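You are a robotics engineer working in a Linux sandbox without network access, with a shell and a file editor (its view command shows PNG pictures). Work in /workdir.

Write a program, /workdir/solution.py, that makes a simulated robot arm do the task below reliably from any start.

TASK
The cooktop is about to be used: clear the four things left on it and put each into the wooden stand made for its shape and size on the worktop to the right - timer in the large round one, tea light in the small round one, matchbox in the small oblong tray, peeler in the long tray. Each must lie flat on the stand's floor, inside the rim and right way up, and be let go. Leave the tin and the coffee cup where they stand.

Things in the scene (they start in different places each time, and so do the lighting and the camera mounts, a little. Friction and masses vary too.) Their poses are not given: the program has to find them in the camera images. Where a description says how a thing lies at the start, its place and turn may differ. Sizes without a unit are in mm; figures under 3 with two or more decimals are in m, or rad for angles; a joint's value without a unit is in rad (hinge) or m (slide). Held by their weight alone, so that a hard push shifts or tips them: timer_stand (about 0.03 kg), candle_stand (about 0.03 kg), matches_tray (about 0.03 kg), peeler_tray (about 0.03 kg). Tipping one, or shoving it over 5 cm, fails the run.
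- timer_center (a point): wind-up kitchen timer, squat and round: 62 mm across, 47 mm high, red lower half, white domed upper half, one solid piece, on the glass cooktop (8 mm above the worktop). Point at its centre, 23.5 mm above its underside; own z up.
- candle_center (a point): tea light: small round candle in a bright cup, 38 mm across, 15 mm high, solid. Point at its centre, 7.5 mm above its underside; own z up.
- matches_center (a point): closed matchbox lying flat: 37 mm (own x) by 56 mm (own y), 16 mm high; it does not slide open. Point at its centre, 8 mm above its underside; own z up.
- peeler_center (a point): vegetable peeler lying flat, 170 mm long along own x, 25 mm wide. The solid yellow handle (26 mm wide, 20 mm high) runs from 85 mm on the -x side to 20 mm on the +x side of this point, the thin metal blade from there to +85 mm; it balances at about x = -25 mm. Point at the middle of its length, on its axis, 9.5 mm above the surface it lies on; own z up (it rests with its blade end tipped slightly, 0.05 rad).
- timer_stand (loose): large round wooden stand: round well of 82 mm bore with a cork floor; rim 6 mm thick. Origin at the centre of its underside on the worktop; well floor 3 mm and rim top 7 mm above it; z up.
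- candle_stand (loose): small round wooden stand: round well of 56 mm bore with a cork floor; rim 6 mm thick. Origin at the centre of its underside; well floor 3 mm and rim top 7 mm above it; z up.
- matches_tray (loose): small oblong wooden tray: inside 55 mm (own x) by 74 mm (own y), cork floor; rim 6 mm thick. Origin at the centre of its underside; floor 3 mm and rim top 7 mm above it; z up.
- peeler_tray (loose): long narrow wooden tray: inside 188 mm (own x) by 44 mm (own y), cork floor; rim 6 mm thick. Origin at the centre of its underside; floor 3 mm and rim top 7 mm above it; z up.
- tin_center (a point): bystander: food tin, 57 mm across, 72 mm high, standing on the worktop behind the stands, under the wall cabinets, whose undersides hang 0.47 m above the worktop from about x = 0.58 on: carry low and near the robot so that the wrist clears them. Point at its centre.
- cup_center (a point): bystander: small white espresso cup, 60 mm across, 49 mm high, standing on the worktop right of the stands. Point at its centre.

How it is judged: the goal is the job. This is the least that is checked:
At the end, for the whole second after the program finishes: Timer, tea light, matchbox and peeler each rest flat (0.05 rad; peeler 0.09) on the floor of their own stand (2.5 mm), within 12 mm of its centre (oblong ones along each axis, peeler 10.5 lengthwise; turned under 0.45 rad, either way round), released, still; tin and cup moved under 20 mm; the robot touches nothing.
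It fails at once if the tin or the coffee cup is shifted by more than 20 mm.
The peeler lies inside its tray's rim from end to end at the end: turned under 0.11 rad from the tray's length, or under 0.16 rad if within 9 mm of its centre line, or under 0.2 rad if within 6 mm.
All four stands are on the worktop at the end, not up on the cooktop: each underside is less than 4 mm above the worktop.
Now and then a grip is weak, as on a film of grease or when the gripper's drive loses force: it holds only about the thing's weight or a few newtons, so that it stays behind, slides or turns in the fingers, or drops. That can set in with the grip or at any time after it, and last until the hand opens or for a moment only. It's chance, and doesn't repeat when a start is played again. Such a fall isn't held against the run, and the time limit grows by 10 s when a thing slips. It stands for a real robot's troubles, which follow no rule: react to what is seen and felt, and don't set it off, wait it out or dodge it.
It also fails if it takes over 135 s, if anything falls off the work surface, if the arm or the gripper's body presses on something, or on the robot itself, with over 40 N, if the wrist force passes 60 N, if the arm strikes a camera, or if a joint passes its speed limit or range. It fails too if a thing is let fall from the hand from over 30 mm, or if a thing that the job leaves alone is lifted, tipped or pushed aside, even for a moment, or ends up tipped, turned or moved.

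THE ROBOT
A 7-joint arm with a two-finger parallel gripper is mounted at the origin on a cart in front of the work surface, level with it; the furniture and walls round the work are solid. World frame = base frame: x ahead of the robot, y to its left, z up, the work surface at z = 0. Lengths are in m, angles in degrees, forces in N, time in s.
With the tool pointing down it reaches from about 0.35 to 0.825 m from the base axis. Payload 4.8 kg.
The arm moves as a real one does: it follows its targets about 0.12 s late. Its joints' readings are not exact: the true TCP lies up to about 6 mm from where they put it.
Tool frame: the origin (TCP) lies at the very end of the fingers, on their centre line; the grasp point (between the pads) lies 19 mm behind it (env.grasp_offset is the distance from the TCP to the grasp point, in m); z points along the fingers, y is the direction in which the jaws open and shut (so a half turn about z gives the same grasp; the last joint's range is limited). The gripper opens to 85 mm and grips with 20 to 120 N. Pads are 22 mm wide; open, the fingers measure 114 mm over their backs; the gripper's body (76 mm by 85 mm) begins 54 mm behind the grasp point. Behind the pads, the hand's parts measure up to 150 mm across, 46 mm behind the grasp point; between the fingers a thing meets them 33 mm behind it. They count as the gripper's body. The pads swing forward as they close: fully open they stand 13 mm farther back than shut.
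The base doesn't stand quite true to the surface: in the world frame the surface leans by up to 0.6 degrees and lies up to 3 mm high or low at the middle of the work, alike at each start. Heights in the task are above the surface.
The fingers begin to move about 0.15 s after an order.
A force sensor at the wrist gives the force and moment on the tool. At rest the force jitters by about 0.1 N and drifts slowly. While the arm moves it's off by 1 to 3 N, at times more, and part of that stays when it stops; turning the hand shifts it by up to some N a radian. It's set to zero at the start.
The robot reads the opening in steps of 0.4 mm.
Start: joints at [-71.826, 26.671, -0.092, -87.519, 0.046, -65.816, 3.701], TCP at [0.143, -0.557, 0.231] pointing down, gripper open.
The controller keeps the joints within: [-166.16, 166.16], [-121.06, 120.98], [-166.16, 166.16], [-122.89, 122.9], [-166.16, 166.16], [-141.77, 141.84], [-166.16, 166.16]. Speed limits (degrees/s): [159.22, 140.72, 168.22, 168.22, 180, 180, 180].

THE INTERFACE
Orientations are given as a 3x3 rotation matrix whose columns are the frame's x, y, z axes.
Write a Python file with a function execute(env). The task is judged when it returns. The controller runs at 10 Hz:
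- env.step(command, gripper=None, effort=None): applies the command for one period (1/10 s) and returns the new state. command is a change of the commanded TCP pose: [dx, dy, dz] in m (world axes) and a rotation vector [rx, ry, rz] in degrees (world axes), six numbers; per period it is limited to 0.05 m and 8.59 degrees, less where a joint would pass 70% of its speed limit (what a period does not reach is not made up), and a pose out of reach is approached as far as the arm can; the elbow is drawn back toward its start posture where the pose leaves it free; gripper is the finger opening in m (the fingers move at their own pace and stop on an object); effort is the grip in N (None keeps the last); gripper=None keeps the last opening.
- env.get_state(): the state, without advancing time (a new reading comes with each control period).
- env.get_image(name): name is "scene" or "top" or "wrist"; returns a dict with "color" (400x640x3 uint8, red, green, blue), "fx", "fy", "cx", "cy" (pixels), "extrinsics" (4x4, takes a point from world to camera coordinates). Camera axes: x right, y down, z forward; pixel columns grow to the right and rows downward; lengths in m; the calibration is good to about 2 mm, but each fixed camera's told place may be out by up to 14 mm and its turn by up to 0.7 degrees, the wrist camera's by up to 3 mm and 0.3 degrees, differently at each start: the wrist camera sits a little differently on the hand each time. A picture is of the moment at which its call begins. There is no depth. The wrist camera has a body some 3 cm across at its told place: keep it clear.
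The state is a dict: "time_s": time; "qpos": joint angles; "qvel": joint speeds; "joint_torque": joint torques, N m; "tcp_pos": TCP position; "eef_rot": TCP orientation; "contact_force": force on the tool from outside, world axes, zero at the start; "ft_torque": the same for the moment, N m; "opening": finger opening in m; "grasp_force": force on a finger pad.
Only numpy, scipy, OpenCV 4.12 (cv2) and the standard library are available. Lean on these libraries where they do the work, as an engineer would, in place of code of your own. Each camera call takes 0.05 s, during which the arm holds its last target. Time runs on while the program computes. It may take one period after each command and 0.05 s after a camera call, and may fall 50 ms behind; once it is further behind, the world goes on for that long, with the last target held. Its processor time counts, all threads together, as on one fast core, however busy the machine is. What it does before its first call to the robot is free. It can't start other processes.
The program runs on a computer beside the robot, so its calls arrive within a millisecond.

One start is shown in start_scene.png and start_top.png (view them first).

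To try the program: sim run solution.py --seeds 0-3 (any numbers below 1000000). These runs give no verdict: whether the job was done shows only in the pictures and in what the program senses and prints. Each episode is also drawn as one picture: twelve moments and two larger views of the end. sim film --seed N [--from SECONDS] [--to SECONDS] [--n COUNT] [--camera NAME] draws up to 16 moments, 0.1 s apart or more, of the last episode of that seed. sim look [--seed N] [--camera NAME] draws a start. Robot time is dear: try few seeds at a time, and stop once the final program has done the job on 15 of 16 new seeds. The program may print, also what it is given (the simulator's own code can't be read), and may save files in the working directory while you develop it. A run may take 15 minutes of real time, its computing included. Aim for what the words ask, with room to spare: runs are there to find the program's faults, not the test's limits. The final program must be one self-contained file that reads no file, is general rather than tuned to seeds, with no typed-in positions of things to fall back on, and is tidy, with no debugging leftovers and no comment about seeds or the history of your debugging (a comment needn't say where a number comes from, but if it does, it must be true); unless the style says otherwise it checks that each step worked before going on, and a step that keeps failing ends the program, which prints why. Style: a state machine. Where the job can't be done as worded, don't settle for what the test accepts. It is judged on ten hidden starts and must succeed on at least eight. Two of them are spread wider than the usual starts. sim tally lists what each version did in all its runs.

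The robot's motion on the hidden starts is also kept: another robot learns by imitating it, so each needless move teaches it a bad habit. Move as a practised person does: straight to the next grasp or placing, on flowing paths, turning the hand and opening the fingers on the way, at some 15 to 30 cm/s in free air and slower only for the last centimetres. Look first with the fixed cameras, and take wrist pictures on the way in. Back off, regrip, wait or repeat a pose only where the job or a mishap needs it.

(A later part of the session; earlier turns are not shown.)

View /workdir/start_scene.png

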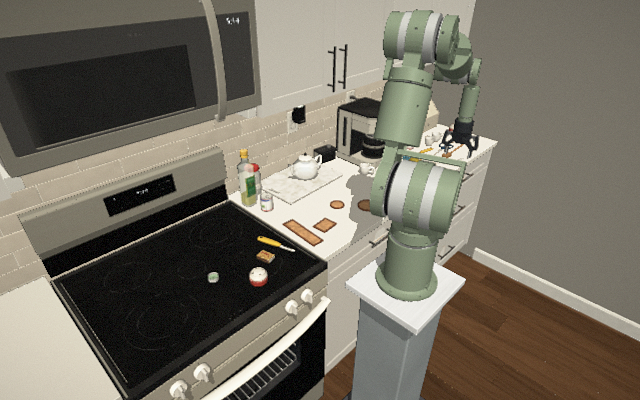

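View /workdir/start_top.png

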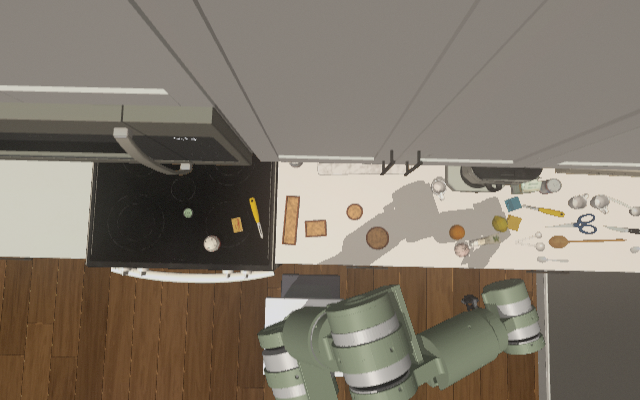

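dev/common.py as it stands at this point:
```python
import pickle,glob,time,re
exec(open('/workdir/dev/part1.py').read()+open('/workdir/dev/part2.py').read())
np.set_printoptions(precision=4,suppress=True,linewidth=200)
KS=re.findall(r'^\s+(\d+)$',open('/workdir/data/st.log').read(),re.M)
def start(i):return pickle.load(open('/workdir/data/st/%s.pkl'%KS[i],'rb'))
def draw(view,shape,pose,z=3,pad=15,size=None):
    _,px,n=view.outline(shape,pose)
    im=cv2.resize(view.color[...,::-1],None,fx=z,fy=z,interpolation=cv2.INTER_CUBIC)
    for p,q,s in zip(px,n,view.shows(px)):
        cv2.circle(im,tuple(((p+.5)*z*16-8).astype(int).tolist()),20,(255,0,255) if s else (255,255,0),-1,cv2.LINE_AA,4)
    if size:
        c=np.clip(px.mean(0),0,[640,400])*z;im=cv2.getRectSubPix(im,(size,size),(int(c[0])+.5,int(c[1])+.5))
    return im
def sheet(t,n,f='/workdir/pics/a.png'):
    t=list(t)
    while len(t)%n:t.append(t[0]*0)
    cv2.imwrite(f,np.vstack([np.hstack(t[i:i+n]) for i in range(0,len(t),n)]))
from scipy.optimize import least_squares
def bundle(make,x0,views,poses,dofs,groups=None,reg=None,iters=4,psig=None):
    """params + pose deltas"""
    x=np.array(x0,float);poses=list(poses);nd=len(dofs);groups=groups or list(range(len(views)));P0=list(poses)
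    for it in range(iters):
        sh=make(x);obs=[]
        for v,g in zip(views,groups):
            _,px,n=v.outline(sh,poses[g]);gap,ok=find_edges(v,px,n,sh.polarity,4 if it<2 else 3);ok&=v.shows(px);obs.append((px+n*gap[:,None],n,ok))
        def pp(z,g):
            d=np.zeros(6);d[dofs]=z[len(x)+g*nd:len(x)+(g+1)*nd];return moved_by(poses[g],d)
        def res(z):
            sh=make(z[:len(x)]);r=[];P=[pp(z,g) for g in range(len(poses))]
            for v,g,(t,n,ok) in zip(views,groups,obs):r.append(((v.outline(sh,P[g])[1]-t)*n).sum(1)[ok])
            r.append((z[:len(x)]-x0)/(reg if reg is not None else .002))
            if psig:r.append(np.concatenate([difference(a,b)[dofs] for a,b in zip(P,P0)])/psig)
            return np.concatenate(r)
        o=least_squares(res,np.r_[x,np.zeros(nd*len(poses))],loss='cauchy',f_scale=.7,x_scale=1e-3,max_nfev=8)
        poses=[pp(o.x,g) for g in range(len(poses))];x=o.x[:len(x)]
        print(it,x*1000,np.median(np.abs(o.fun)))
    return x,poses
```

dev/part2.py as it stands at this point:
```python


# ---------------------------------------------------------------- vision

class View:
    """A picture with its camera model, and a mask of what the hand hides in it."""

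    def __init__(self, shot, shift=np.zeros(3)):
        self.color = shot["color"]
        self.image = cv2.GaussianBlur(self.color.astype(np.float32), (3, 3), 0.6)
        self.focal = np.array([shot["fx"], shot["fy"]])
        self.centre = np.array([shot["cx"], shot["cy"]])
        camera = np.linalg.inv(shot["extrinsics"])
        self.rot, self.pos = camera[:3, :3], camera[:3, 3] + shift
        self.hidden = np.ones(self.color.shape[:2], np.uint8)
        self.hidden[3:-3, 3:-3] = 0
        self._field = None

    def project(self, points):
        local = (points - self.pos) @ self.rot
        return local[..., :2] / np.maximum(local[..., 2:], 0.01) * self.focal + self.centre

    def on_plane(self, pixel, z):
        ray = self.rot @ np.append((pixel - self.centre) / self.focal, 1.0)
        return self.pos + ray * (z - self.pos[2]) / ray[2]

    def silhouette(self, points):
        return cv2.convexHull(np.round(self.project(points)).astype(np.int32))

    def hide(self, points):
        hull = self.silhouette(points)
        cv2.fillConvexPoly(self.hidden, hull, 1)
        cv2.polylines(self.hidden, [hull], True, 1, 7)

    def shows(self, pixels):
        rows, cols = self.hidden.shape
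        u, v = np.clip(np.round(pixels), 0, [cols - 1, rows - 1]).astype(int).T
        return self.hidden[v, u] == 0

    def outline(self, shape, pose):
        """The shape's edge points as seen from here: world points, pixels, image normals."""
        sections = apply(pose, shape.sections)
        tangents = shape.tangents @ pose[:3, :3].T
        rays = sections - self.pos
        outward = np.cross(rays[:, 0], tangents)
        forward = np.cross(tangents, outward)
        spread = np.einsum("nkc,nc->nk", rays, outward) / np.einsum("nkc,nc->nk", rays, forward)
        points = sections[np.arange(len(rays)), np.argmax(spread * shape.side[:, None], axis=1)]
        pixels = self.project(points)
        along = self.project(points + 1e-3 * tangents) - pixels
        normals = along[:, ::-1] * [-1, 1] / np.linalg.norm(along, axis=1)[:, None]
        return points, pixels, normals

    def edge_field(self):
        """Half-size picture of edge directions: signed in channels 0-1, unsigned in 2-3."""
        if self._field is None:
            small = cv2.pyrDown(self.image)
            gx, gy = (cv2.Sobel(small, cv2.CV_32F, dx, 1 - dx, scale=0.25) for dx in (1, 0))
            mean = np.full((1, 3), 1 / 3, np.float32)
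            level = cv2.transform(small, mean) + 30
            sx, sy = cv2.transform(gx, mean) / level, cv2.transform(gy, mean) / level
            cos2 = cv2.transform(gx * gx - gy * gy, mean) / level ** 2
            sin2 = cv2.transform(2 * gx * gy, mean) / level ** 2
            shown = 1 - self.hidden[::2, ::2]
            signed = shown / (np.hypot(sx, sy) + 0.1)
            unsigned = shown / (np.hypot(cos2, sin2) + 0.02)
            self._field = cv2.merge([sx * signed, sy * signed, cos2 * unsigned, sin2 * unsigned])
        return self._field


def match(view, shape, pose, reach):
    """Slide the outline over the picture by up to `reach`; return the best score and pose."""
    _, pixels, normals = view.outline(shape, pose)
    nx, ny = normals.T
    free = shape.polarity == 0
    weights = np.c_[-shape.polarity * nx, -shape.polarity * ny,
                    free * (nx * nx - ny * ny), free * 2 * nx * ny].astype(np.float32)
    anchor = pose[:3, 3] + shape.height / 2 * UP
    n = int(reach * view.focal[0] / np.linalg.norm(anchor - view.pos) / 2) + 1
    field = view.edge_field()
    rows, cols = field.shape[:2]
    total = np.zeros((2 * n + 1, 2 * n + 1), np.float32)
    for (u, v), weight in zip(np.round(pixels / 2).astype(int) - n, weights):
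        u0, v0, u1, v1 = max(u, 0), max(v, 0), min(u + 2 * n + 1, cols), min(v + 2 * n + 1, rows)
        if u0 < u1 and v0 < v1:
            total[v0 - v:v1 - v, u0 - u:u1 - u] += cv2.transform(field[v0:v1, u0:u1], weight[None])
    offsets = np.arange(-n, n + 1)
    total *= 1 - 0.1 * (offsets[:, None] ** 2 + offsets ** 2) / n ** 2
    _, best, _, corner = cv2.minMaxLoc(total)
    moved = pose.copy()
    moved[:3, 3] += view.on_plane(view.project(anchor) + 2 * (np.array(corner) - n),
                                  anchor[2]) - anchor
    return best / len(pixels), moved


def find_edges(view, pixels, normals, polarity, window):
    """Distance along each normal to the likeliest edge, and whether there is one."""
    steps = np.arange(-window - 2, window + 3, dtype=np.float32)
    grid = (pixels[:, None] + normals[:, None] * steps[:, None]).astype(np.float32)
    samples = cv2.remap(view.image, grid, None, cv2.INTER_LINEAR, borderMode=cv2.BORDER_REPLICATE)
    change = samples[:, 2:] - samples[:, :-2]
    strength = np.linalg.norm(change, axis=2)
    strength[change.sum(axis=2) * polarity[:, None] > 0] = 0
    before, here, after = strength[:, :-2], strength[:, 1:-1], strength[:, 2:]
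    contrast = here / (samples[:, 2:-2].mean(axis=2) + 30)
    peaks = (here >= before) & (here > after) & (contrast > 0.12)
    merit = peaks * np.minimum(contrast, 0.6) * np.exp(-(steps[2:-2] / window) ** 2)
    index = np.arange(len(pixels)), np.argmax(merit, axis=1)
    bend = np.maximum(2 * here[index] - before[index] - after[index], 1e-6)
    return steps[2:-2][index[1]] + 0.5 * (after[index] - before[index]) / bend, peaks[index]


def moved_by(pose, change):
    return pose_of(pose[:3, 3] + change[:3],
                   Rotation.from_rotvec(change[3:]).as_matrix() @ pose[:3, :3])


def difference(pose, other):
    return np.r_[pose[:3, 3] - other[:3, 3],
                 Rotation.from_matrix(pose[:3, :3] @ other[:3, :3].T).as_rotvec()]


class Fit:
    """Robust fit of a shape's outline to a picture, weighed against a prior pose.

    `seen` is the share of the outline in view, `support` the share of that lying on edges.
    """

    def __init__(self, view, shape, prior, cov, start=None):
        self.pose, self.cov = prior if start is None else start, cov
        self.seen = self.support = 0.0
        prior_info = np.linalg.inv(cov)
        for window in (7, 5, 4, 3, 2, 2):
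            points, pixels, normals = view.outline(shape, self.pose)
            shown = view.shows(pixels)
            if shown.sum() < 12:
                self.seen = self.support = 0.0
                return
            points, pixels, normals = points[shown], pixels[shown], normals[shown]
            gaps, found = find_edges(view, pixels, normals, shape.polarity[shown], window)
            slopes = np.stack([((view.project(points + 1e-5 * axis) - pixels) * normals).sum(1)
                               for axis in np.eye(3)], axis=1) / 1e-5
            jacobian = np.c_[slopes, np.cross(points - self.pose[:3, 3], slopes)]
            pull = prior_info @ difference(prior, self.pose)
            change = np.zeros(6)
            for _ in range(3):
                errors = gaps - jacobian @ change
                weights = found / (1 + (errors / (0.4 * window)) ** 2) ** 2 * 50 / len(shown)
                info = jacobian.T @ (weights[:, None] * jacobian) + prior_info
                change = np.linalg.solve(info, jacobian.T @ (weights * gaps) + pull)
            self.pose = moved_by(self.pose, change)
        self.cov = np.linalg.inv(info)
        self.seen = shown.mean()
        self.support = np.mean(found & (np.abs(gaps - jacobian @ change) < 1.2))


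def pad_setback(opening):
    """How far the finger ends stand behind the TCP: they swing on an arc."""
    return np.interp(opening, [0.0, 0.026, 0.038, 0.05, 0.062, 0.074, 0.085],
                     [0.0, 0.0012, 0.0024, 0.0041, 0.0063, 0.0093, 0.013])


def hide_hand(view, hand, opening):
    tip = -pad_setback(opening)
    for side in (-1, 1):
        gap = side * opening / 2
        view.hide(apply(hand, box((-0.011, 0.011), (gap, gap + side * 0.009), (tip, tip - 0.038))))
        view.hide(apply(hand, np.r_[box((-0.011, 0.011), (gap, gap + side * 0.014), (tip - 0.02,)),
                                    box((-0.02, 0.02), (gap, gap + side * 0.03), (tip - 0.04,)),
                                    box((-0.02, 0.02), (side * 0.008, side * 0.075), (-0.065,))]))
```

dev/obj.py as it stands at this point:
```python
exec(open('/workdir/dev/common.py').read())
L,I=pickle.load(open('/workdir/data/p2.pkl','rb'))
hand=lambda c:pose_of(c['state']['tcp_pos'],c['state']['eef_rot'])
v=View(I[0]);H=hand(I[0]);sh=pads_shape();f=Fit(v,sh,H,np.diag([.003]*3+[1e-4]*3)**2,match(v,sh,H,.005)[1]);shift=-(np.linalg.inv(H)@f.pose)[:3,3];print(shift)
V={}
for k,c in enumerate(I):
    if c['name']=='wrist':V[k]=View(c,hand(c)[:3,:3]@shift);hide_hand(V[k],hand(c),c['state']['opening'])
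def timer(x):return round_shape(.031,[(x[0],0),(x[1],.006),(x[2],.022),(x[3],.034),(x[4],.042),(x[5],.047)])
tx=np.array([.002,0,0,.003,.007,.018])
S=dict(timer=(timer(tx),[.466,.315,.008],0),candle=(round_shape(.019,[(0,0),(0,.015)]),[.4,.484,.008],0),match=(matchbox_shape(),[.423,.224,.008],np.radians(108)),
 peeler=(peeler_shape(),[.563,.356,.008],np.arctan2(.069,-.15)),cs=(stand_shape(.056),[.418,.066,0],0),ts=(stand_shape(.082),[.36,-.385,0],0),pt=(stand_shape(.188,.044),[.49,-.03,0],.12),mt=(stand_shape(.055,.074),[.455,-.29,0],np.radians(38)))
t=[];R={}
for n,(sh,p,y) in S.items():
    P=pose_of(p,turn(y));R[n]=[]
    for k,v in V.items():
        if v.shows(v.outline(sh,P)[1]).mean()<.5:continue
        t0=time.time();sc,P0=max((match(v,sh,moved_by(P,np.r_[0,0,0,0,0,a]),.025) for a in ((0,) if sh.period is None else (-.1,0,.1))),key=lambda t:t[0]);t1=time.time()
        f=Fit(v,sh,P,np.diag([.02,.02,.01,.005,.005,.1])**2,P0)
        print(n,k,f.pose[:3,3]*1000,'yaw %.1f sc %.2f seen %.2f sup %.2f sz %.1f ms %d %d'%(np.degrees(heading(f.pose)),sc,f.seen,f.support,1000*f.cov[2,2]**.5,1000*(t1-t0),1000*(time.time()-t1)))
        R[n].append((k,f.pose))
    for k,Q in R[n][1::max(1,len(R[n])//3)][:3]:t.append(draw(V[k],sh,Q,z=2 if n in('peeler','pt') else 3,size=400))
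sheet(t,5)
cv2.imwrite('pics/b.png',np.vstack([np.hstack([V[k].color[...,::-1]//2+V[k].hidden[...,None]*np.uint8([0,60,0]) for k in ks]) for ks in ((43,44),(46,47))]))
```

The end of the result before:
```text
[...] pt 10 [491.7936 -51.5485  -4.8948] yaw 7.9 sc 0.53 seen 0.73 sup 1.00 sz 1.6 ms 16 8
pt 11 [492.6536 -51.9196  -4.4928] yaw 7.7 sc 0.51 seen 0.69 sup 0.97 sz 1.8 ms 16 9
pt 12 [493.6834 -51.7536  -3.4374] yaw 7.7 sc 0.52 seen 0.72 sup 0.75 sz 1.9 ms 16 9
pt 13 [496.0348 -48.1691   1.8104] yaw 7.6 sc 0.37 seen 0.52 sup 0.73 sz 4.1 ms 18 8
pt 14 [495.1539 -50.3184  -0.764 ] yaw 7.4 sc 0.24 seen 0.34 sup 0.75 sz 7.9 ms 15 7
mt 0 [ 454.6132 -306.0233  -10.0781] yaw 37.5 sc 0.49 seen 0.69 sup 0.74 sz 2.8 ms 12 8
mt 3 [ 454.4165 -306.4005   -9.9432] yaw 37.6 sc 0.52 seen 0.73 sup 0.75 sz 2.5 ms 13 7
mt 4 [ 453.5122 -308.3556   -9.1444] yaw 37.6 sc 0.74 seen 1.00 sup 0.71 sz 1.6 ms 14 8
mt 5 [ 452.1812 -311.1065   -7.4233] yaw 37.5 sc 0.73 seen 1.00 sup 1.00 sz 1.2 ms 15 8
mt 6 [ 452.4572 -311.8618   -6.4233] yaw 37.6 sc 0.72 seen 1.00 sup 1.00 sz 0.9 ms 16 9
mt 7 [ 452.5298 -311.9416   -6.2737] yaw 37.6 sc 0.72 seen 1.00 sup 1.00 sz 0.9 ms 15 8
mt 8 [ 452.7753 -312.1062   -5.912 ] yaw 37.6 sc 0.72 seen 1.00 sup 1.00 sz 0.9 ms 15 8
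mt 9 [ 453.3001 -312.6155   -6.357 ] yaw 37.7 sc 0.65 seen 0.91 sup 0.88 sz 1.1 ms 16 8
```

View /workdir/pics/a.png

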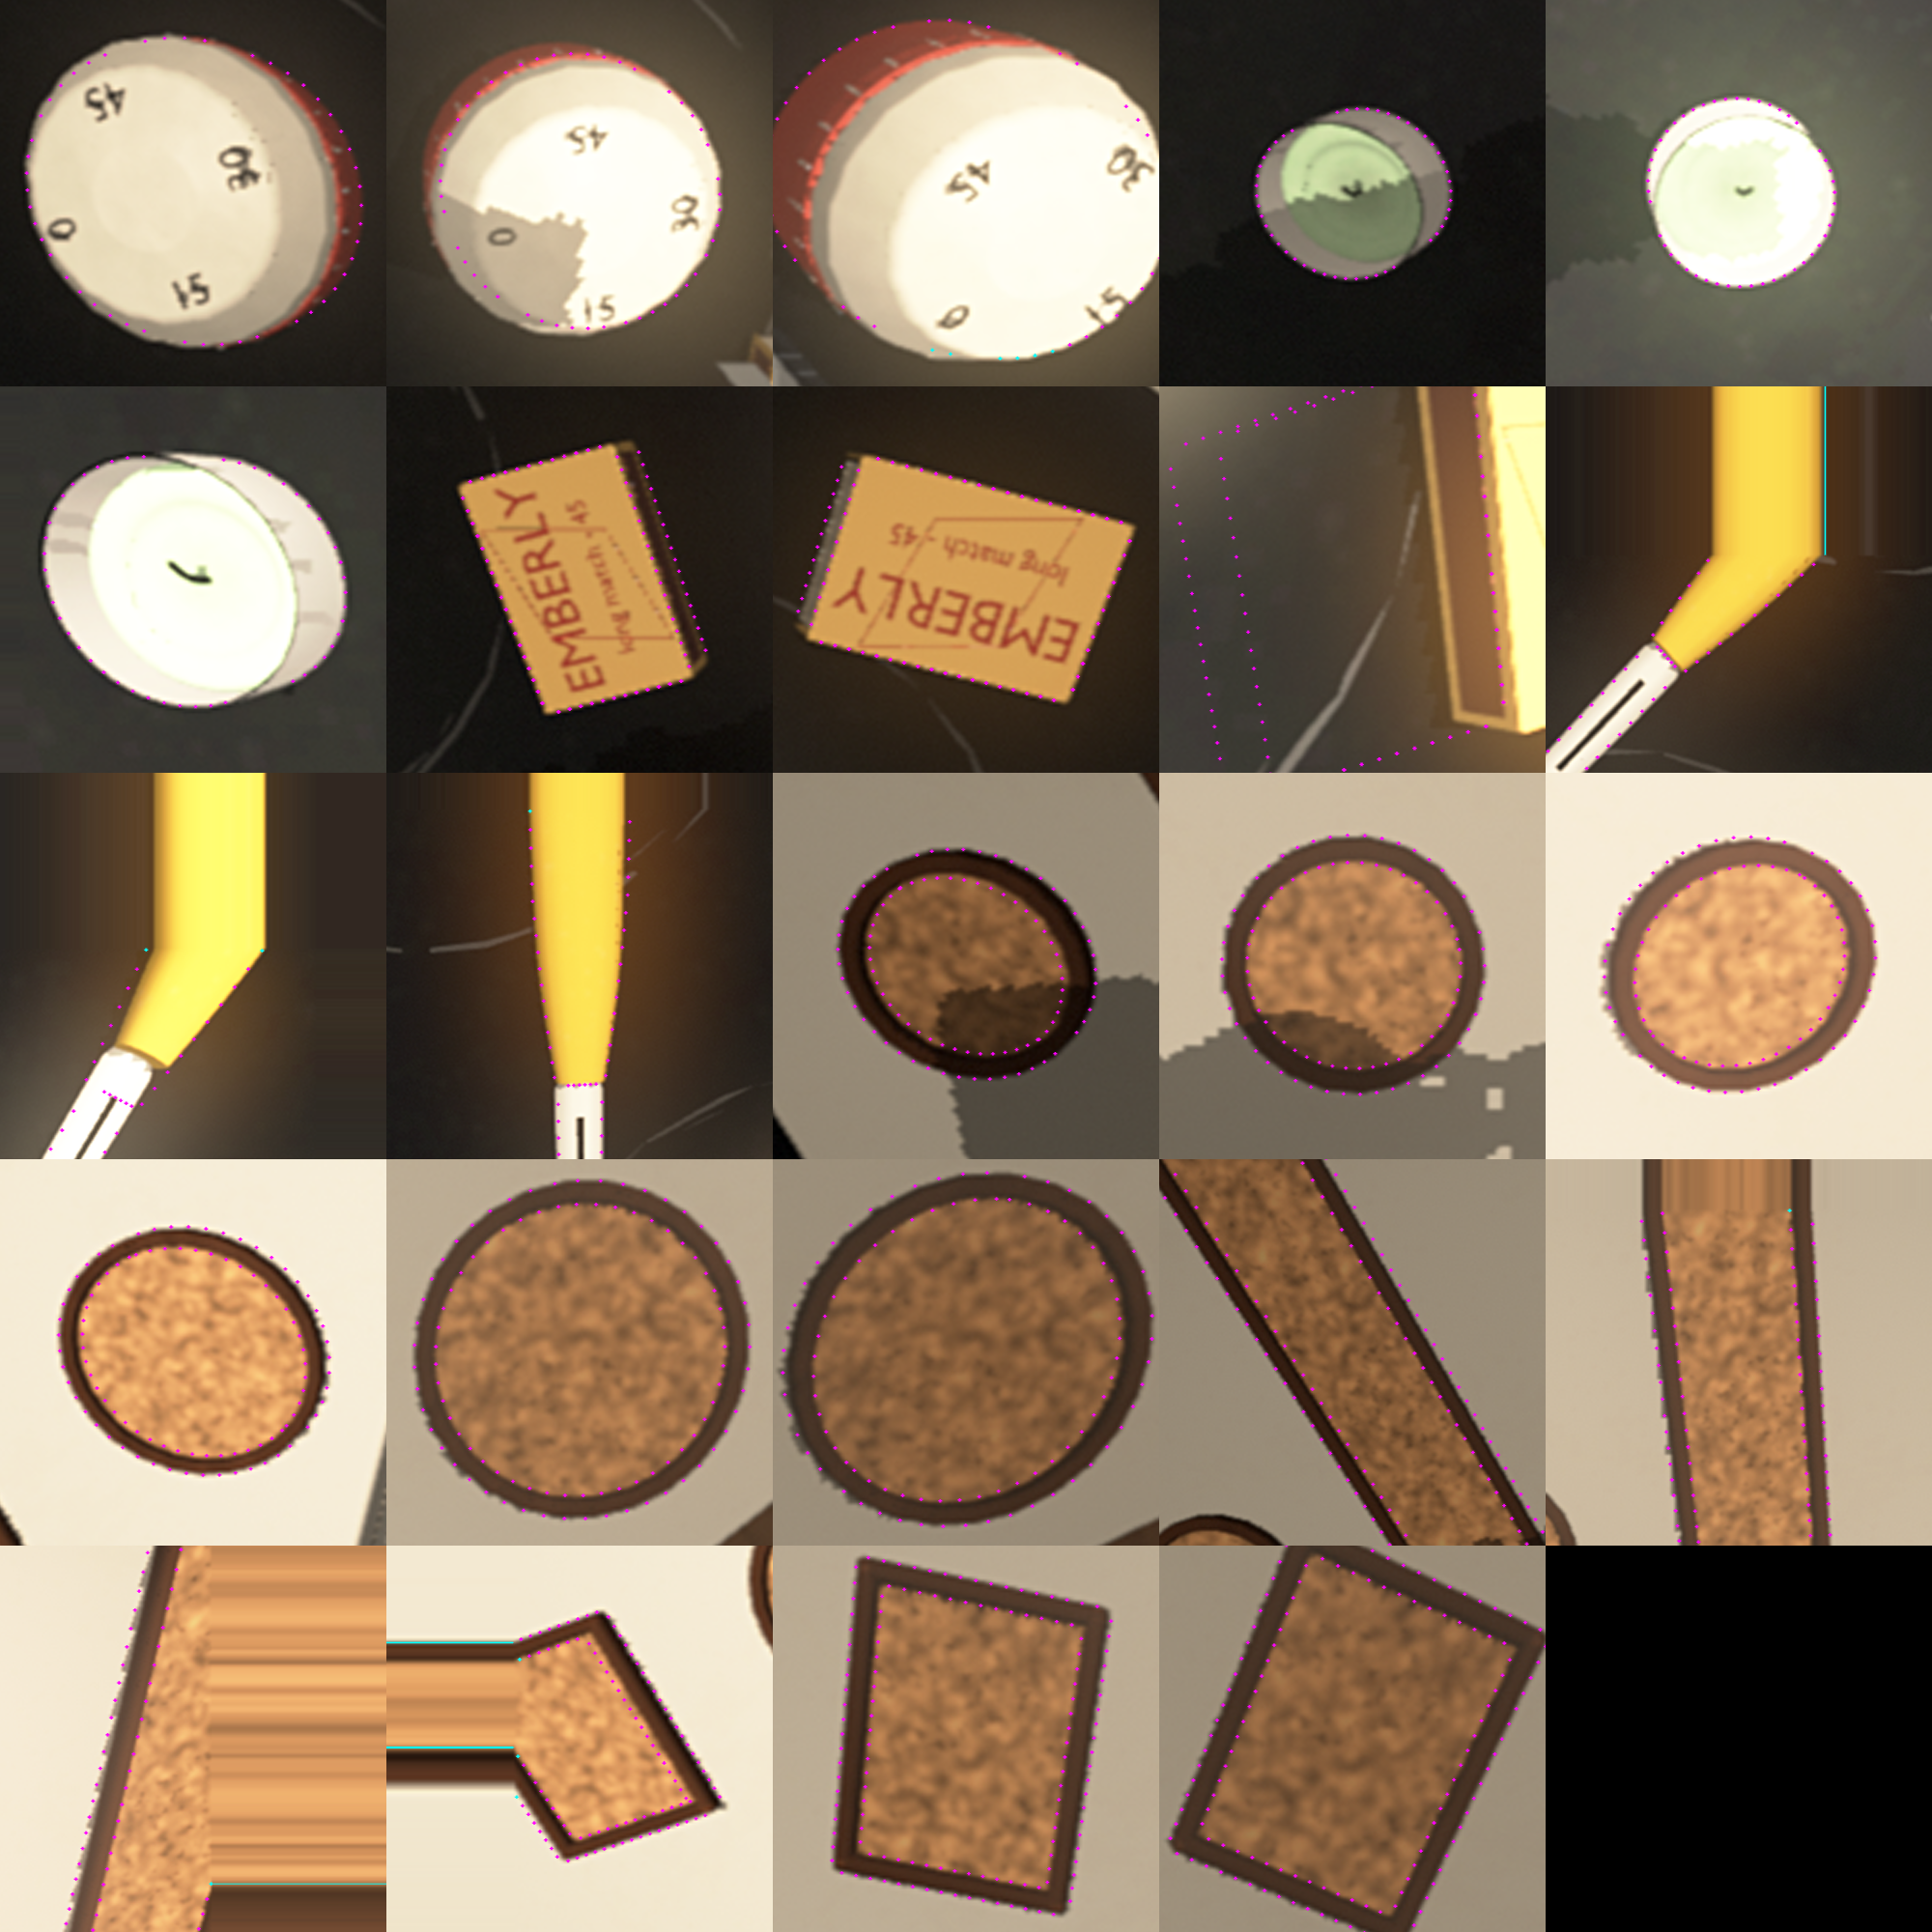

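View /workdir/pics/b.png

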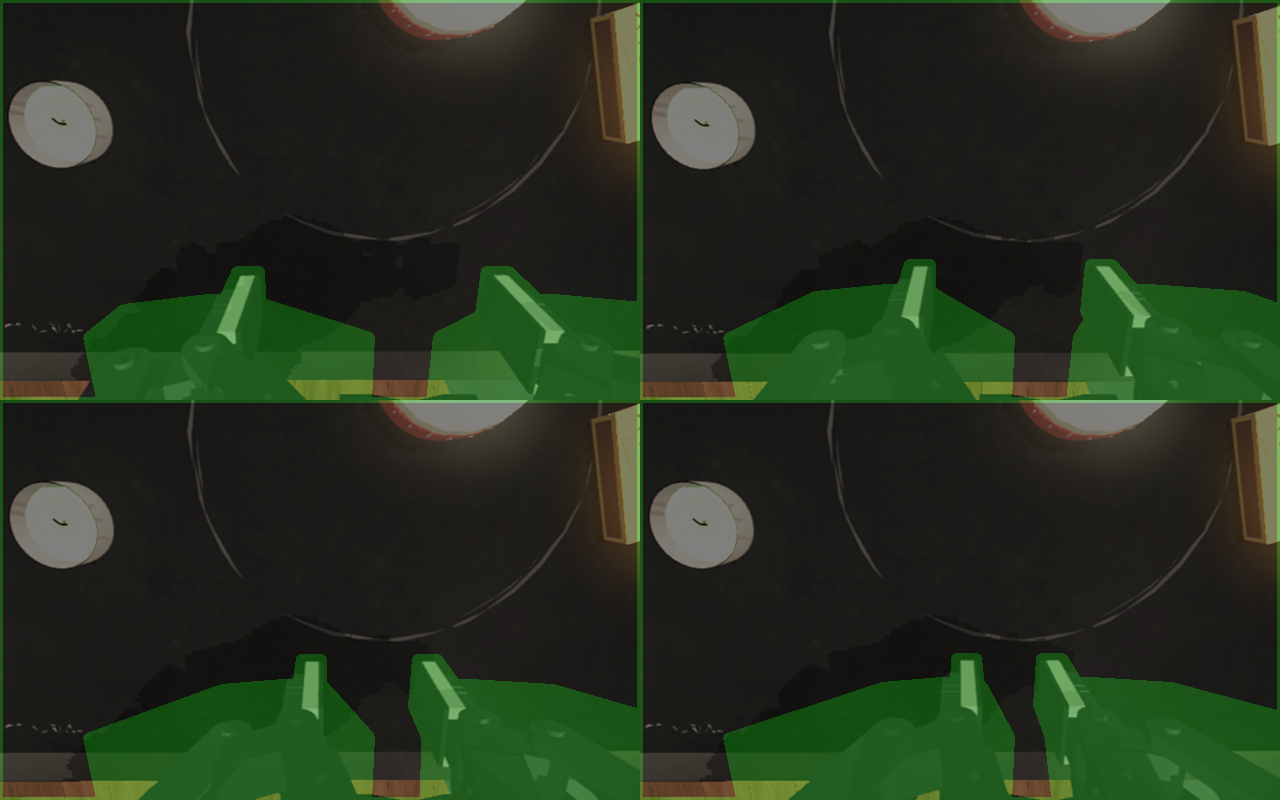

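```bash
cd /workdir; python3 - <<'E'
s=open('/workdir/dev/part2.py').read()
a=s.index("        view.hide(apply(hand, np.r_[")
s=s[:a]+'''        knuckle = box((-0.014, 0.014), (gap, gap + side * 0.026), (tip - 0.046,))
        view.hide(apply(hand, np.r_[
            knuckle, box((-0.008, 0.008), (gap, gap + side * 0.013), (tip - 0.015,))]))
        view.hide(apply(hand, np.r_[
            knuckle, box((-0.019, 0.019), (side * 0.008, side * 0.072), (-0.085,)),
            box((-0.014, 0.014), (gap + side * 0.04,), (tip - 0.05,))]))
'''
open('/workdir/dev/part2.py','w').write(s)
s=open('/workdir/dev/obj.py').read()
s=s[:s.index("S=dict")]+'''
t=[]
def run(make,x0,ks,P,dofs,reg,z=3):
    x,Ps=bundle(make,np.array(x0),[V[k] for k in ks],[P],dofs,[0]*len(ks),reg,iters=5);print(Ps[0][:3,3])
    sh=make(x)
    for k in ks:
        f=Fit(V[k],sh,Ps[0],np.diag([.02,.02,.01,.005,.005,.1])**2);print(k,f.pose[:3,3]*1000,round(f.support,2))
    for k in ks[::max(1,len(ks)//4)][:4]:t.append(draw(V[k],sh,Ps[0],z=z,size=480))
run(timer,tx,[13,14,15,16,17,20,21,30,31,34,35,36],pose_of([.477,.296,.0075],turn(0)),[0,1],.003)
run(lambda x:round_shape(.019,[(x[0],0),(x[1],.015)]),[0,0],[16,17,20,21,22,23,24,25,26,27,43],pose_of([.4115,.466,.0075],turn(0)),[0,1],.003)
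def pe(x):return peeler_shape(widths=x[:7],flat=x[7]*100,blade=x[8],butt=x[9],neck=x[10],tip=x[11],lift=x[12])
run(pe,[0.0105, 0.0125, 0.013, 0.0128, 0.011, 0.0092, 0.0075,.0077,.0065,-.085,.02,.085,0],[36,35,17,20,21,29,30,31,34,37],pose_of([.5775,.3357,.0075],turn(np.radians(155))),[0,1,5],.002,2)
sheet(t,4)
'''+s[s.index("cv2.imwrite('pics/b.png'"):]
open('/workdir/dev/obj2.py','w').write(s)
E
python3 dev/obj2.py
```

View /workdir/pics/a.png

View /workdir/pics/b.png

```text
[0.0007 0.0013 0.    ]
0 [ 1.7921  0.2089 -0.2894  1.4051  6.4003 18.    ] 0.4826743515918985
1 [ 1.8683  0.2358 -0.3235  1.2331  6.3077 18.    ] 0.4695647832407155
2 [ 1.8721  0.2413 -0.3181  1.2258  6.3055 18.    ] 0.470989606936567
3 [ 1.8714  0.2411 -0.3168  1.2253  6.3055 18.    ] 0.460040185321006
4 [ 1.8704  0.2432 -0.317   1.225   6.3063 18.    ] 0.4697124794160989
[0.4772 0.2959 0.0075]
13 [475.8281 295.7565   6.7742] 0.98
14 [476.1403 295.9097   6.2218] 0.96
15 [476.4776 296.1112   7.2694] 1.0
16 [476.5145 295.4129   5.7438] 0.83
17 [477.3567 296.052    7.5959] 0.94
20 [477.455  296.1645   7.4194] 0.94
21 [477.8924 296.0762   7.8405] 0.98
30 [477.3109 295.8501   7.5679] 0.96
31 [477.2772 295.8423   7.4944] 1.0
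34 [477.4727 295.9855   7.658 ] 1.0
35 [477.5168 296.1097   7.454 ] 0.89
36 [477.2208 295.9193   7.7856] 0.93
0 [0.0775 0.1793] 0.3428928836434578
1 [0.0831 0.179 ] 0.2904706462960629
2 [0.0762 0.1808] 0.2875341014353888
3 [0.0768 0.1807] 0.28630727696984787
4 [0.077 0.181] 0.28689693569764363
[0.4117 0.4659 0.0075]
16 [409.5476 467.166    4.5963] 1.0
17 [409.6857 466.7678   4.8324] 1.0
20 [410.1088 466.4512   5.2575] 1.0
21 [411.0669 465.9037   6.0744] 1.0
22 [411.8418 465.702    6.8515] 0.96
23 [412.0468 465.6846   7.1469] 1.0
24 [412.0453 465.8672   7.6827] 1.0
25 [411.9797 466.0089   7.8619] 1.0
26 [412.0327 466.2316   8.314 ] 1.0
27 [411.978  466.2215   8.2131] 1.0
43 [410.8566 468.3272   5.8547] 1.0
0 [ 10.747   13.3507  12.3906  11.9616  11.0538   9.0607   6.976    9.9908   6.9164 -84.8903  19.7002  85.2464  -2.227 ] 0.36585094076614033
1 [ 11.8973  13.4433  12.3924  11.9654  11.0742   9.0833   7.0212  10.0807   6.9066 -84.5347  19.967   85.9684  -2.2289] 0.3380474055905502
2 [ 11.9666  13.4232  12.3805  11.9668  11.0643   9.0723   7.0144  10.1727   6.9156 -84.5776  19.9164  86.0006  -2.2588] 0.3136619507743286
3 [ 11.9863  13.4182  12.3811  11.9626  11.0606   9.0671   7.0037  10.1927   6.9154 -84.6329  19.8346  85.9596  -2.2615] 0.3099927125141252
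4 [ 12.0012  13.4108  12.3828  11.9595  11.0549   9.0555   6.9897  10.1972   6.9145 -84.7     19.7334  85.8877  -2.2592] 0.31061968660598116
[0.5775 0.3359 0.0075]
36 [577.3659 335.6742   7.7047] 0.79
35 [577.4963 335.8164   8.1606] 0.91
17 [578.0567 335.3788   6.411 ] 0.98
20 [578.291  335.2317   6.0843] 1.0
21 [579.8177 333.9633   3.9704] 1.0
29 [577.723  332.6635   1.6299] 0.81
30 [578.0502 336.0053   8.4231] 0.98
31 [577.9283 335.989    8.5009] 0.98
34 [577.808  335.9631   8.495 ] 1.0
37 [578.1372 337.8295   4.9604] 0.82
```

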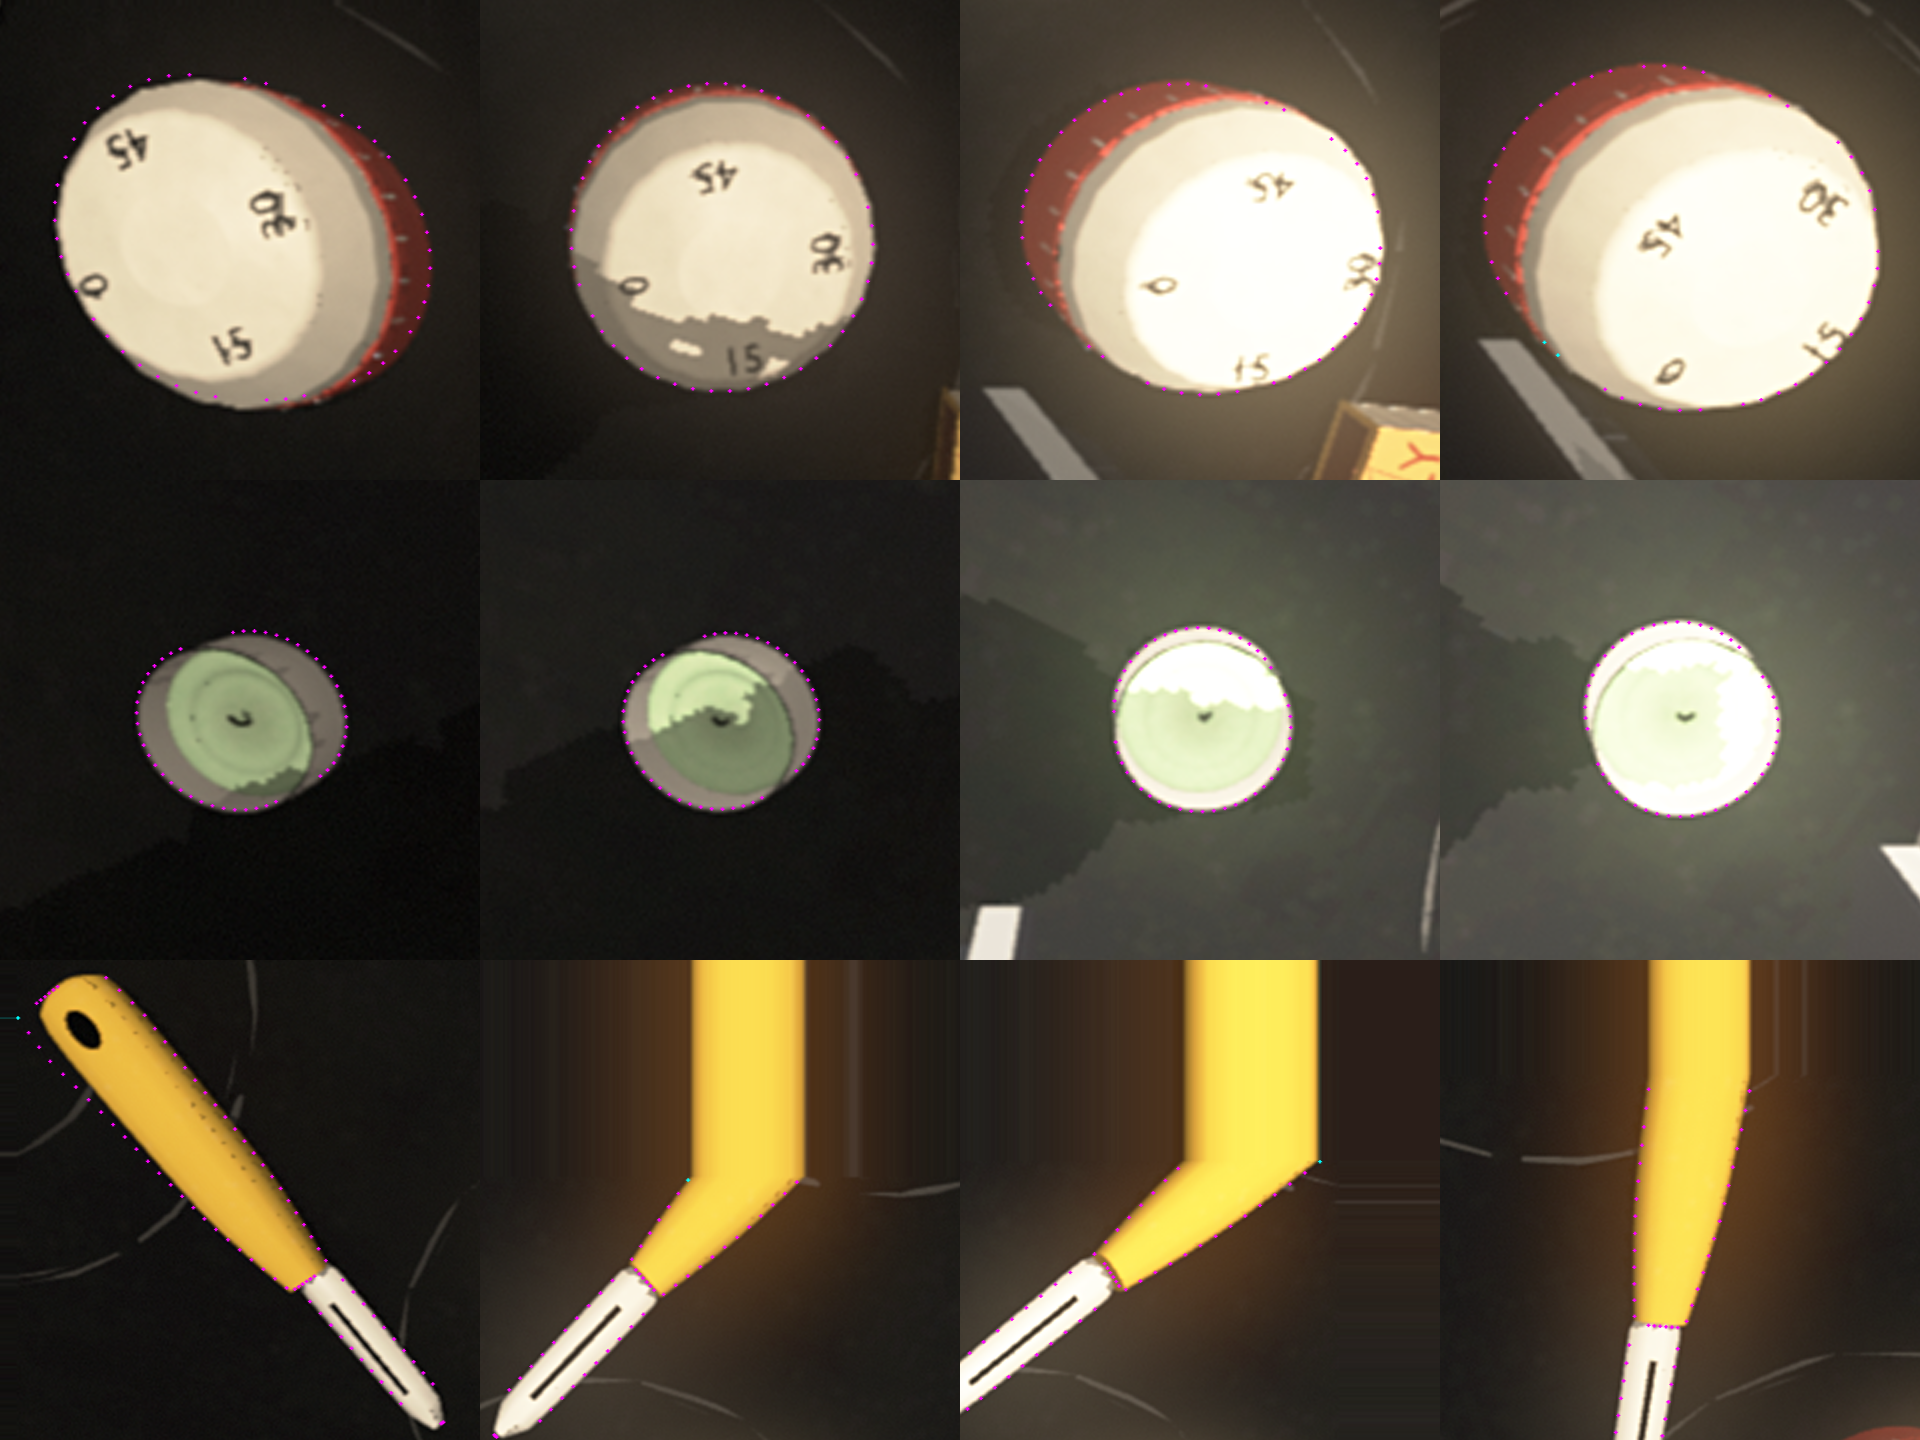

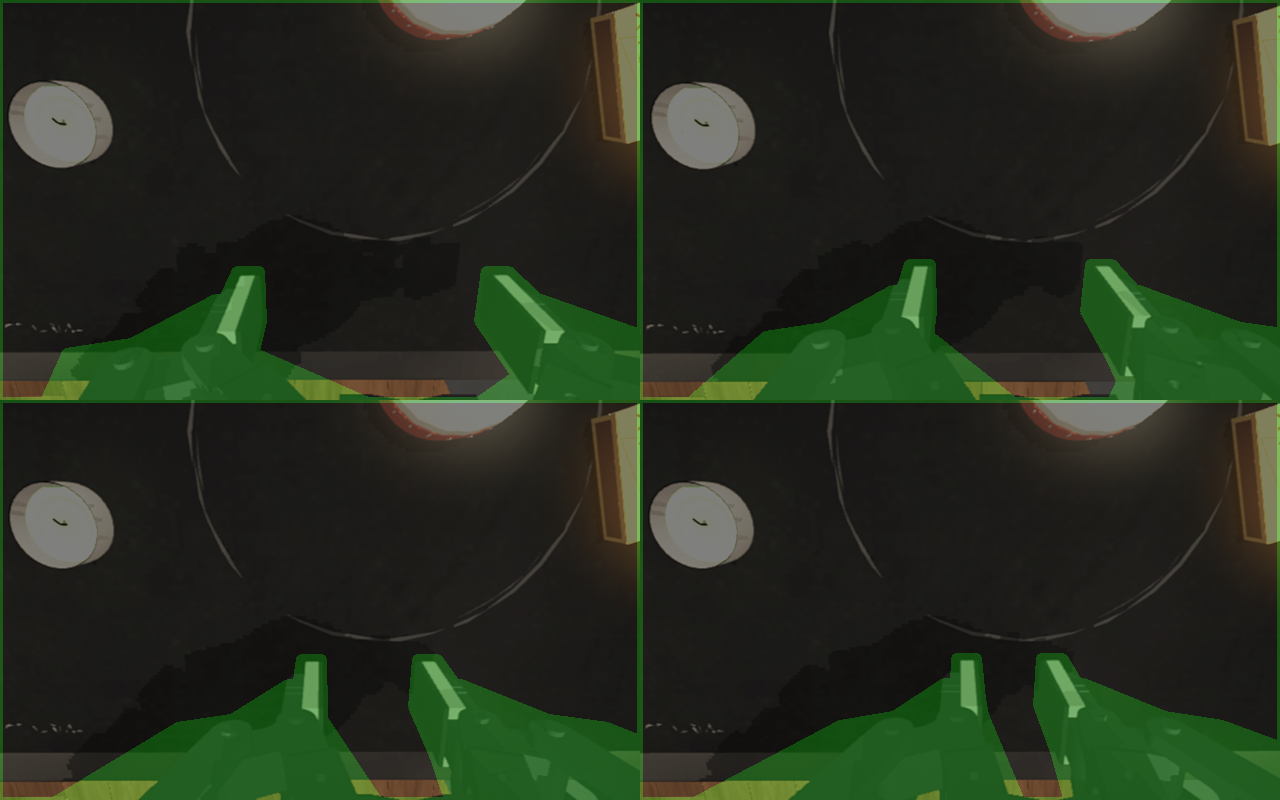

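```bash
cd /workdir; python3 - <<'E'
s=open('/workdir/dev/part2.py').read()
s=s.replace("def __init__(self, shot, shift=np.zeros(3)):","def __init__(self, shot, shift=np.zeros(3), barrel=0.0):\n        self.barrel = barrel")
s=s.replace("""        return local[..., :2] / np.maximum(local[..., 2:], 0.01) * self.focal + self.centre
""","""        flat = local[..., :2] / np.maximum(local[..., 2:], 0.01)
        off_axis = np.minimum((flat * flat).sum(axis=-1, keepdims=True), 2.0)
        return flat * (1 - self.barrel * off_axis) * self.focal + self.centre
""")
s=s.replace("""        ray = self.rot @ np.append((pixel - self.centre) / self.focal, 1.0)
""","""        flat = (pixel - self.centre) / self.focal
        ray = self.rot @ np.append(flat * (1 + self.barrel * (flat @ flat)), 1.0)
""")
open('/workdir/dev/part2.py','w').write(s)
s=open('/workdir/dev/obj.py').read()
s=s[:s.index("S=dict")]+'''
def mk(f):
    def g(x):
        for v in V.values():v.barrel=x[0]*10
        return f(x[1:])
    return g
def st(*ins):
    def f(x):
        global RIM_WIDTH
        RIM_WIDTH=.006-2*x[0];return stand_shape(*[i+2*x[0]+x[1] for i in ins])
    return f
for f,x0,ks,P in [(lambda x:round_shape(.019-x[0],[(0,0),(0,.015)]),[0],[16,17,20,21,22,23,24,25,26,27,43],pose_of([.4115,.466,.0075],turn(0))),
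 (lambda x:matchbox_shape(),[],[11,12,13,14,15,16,35,36,37,38,39,40,41,42],pose_of([.4344,.202,.0075],turn(np.radians(108.4)))),
 (st(.056),[0,0],[8,9,10,11,12,13,14,15],pose_of([.4245,.0415,-.004],turn(0))),
 (st(.082),[0,0],[0,3,4,5,6,7,8],pose_of([.355,-.403,-.007],turn(0))),
 (st(.055,.074),[0,0],[0,3,4,5,6,7,8,9],pose_of([.4525,-.311,-.006],turn(np.radians(37.6)))),
 (st(.188,.044),[0,0],[8,9,10,11,12,13,14],pose_of([.492,-.0515,-.005],turn(np.radians(7.8))))]:
    x,Ps=bundle(mk(f),np.r_[.001,x0],[V[k] for k in ks],[P],[0,1,2,5],[0]*len(ks),.005,iters=4);print(Ps[0][:3,3])
    sh=mk(f)(x);print(np.array([Fit(V[k],sh,Ps[0],np.diag([.02,.02,.01,.005,.005,.1])**2).pose[:3,3]*1000 for k in ks]).T.round(1))
# straightness of the worktop edge
for k,(u0,u1) in ((6,(400,635)),(11,(270,470))):pass
'''
open('/workdir/dev/obj3.py','w').write(s)
E
python3 dev/obj3.py | grep -v '^[012] '
```

```text
[0.0007 0.0013 0.    ]
3 [0.5516 0.1593] 0.2964597005547205
[0.4119 0.466  0.008 ]
[[410.2 410.2 410.5 411.2 411.9 412.2 412.2 412.1 412.1 412.1 411.1]
 [466.7 466.5 466.3 465.9 465.8 465.8 466.  466.1 466.4 466.4 467.7]
 [  6.    6.    6.2   6.4   7.1   7.5   8.1   8.    8.6   8.5   7.2]]
3 [0.9211] 0.24552318531984235
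[0.4345 0.202  0.0075]
[[433.  433.6 434.1 434.5 433.4 435.2 436.6 434.8 434.6 434.5 434.5 434.5 434.4 434.4]
 [200.9 201.2 201.6 201.9 200.8 202.5 202.7 202.  201.9 201.9 202.  202.2 202.3 202.3]
 [  8.3   8.3   8.2   8.4   4.2   8.   10.1   7.7   7.9   7.7   7.5   7.4   7.2   7.3]]
3 [-0.7447  0.417  -0.3898] 0.646653144639868
[ 0.425   0.0417 -0.0031]
[[422.1 422.6 423.6 424.5 425.1 425.4 425.5 425.6]
 [ 43.8  43.5  42.5  41.9  41.6  41.3  40.9  39.9]
 [ -6.5  -6.   -4.6  -3.7  -3.6  -3.8  -4.1  -4.8]]
3 [-0.7963  0.379  -0.5217] 0.6977086381710944
[ 0.355  -0.403  -0.0066]
[[ 353.9  353.9  354.3  355.1  355.4  355.4  355.4]
 [-400.7 -400.9 -402.  -402.9 -403.4 -403.5 -403.9]
 [  -8.7   -8.3   -6.9   -6.2   -6.5   -6.6   -7.3]]
3 [ 0.4734  0.2625 -0.1797] 0.49183001077481847
[ 0.4526 -0.3118 -0.005 ]
[[ 453.2  453.2  452.7  452.1  452.6  452.7  453.   453.6]
 [-308.1 -308.2 -309.5 -311.6 -312.  -312.  -312.1 -312.2]
 [  -7.    -7.1   -7.2   -5.5   -4.9   -4.7   -4.8   -4.1]]
Traceback (most recent call last):
  File "/workdir/dev/obj3.py", line 27, in <module>
    x,Ps=bundle(mk(f),np.r_[.001,x0],[V[k] for k in ks],[P],[0,1,2,5],[0]*len(ks),.005,iters=4);print(Ps[0][:3,3])
         ~~~~~~^^^^^^^^^^^^^^^^^^^^^^^^^^^^^^^^^^^^^^^^^^^^^^^^^^^^^^^^^^^^^^^^^^^^^^^^^^^^^^^^
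  File "<string>", line 34, in bundle
  File "<string>", line 30, in res
ValueError: operands could not be broadcast together with shapes (178,2) (176,2)
```

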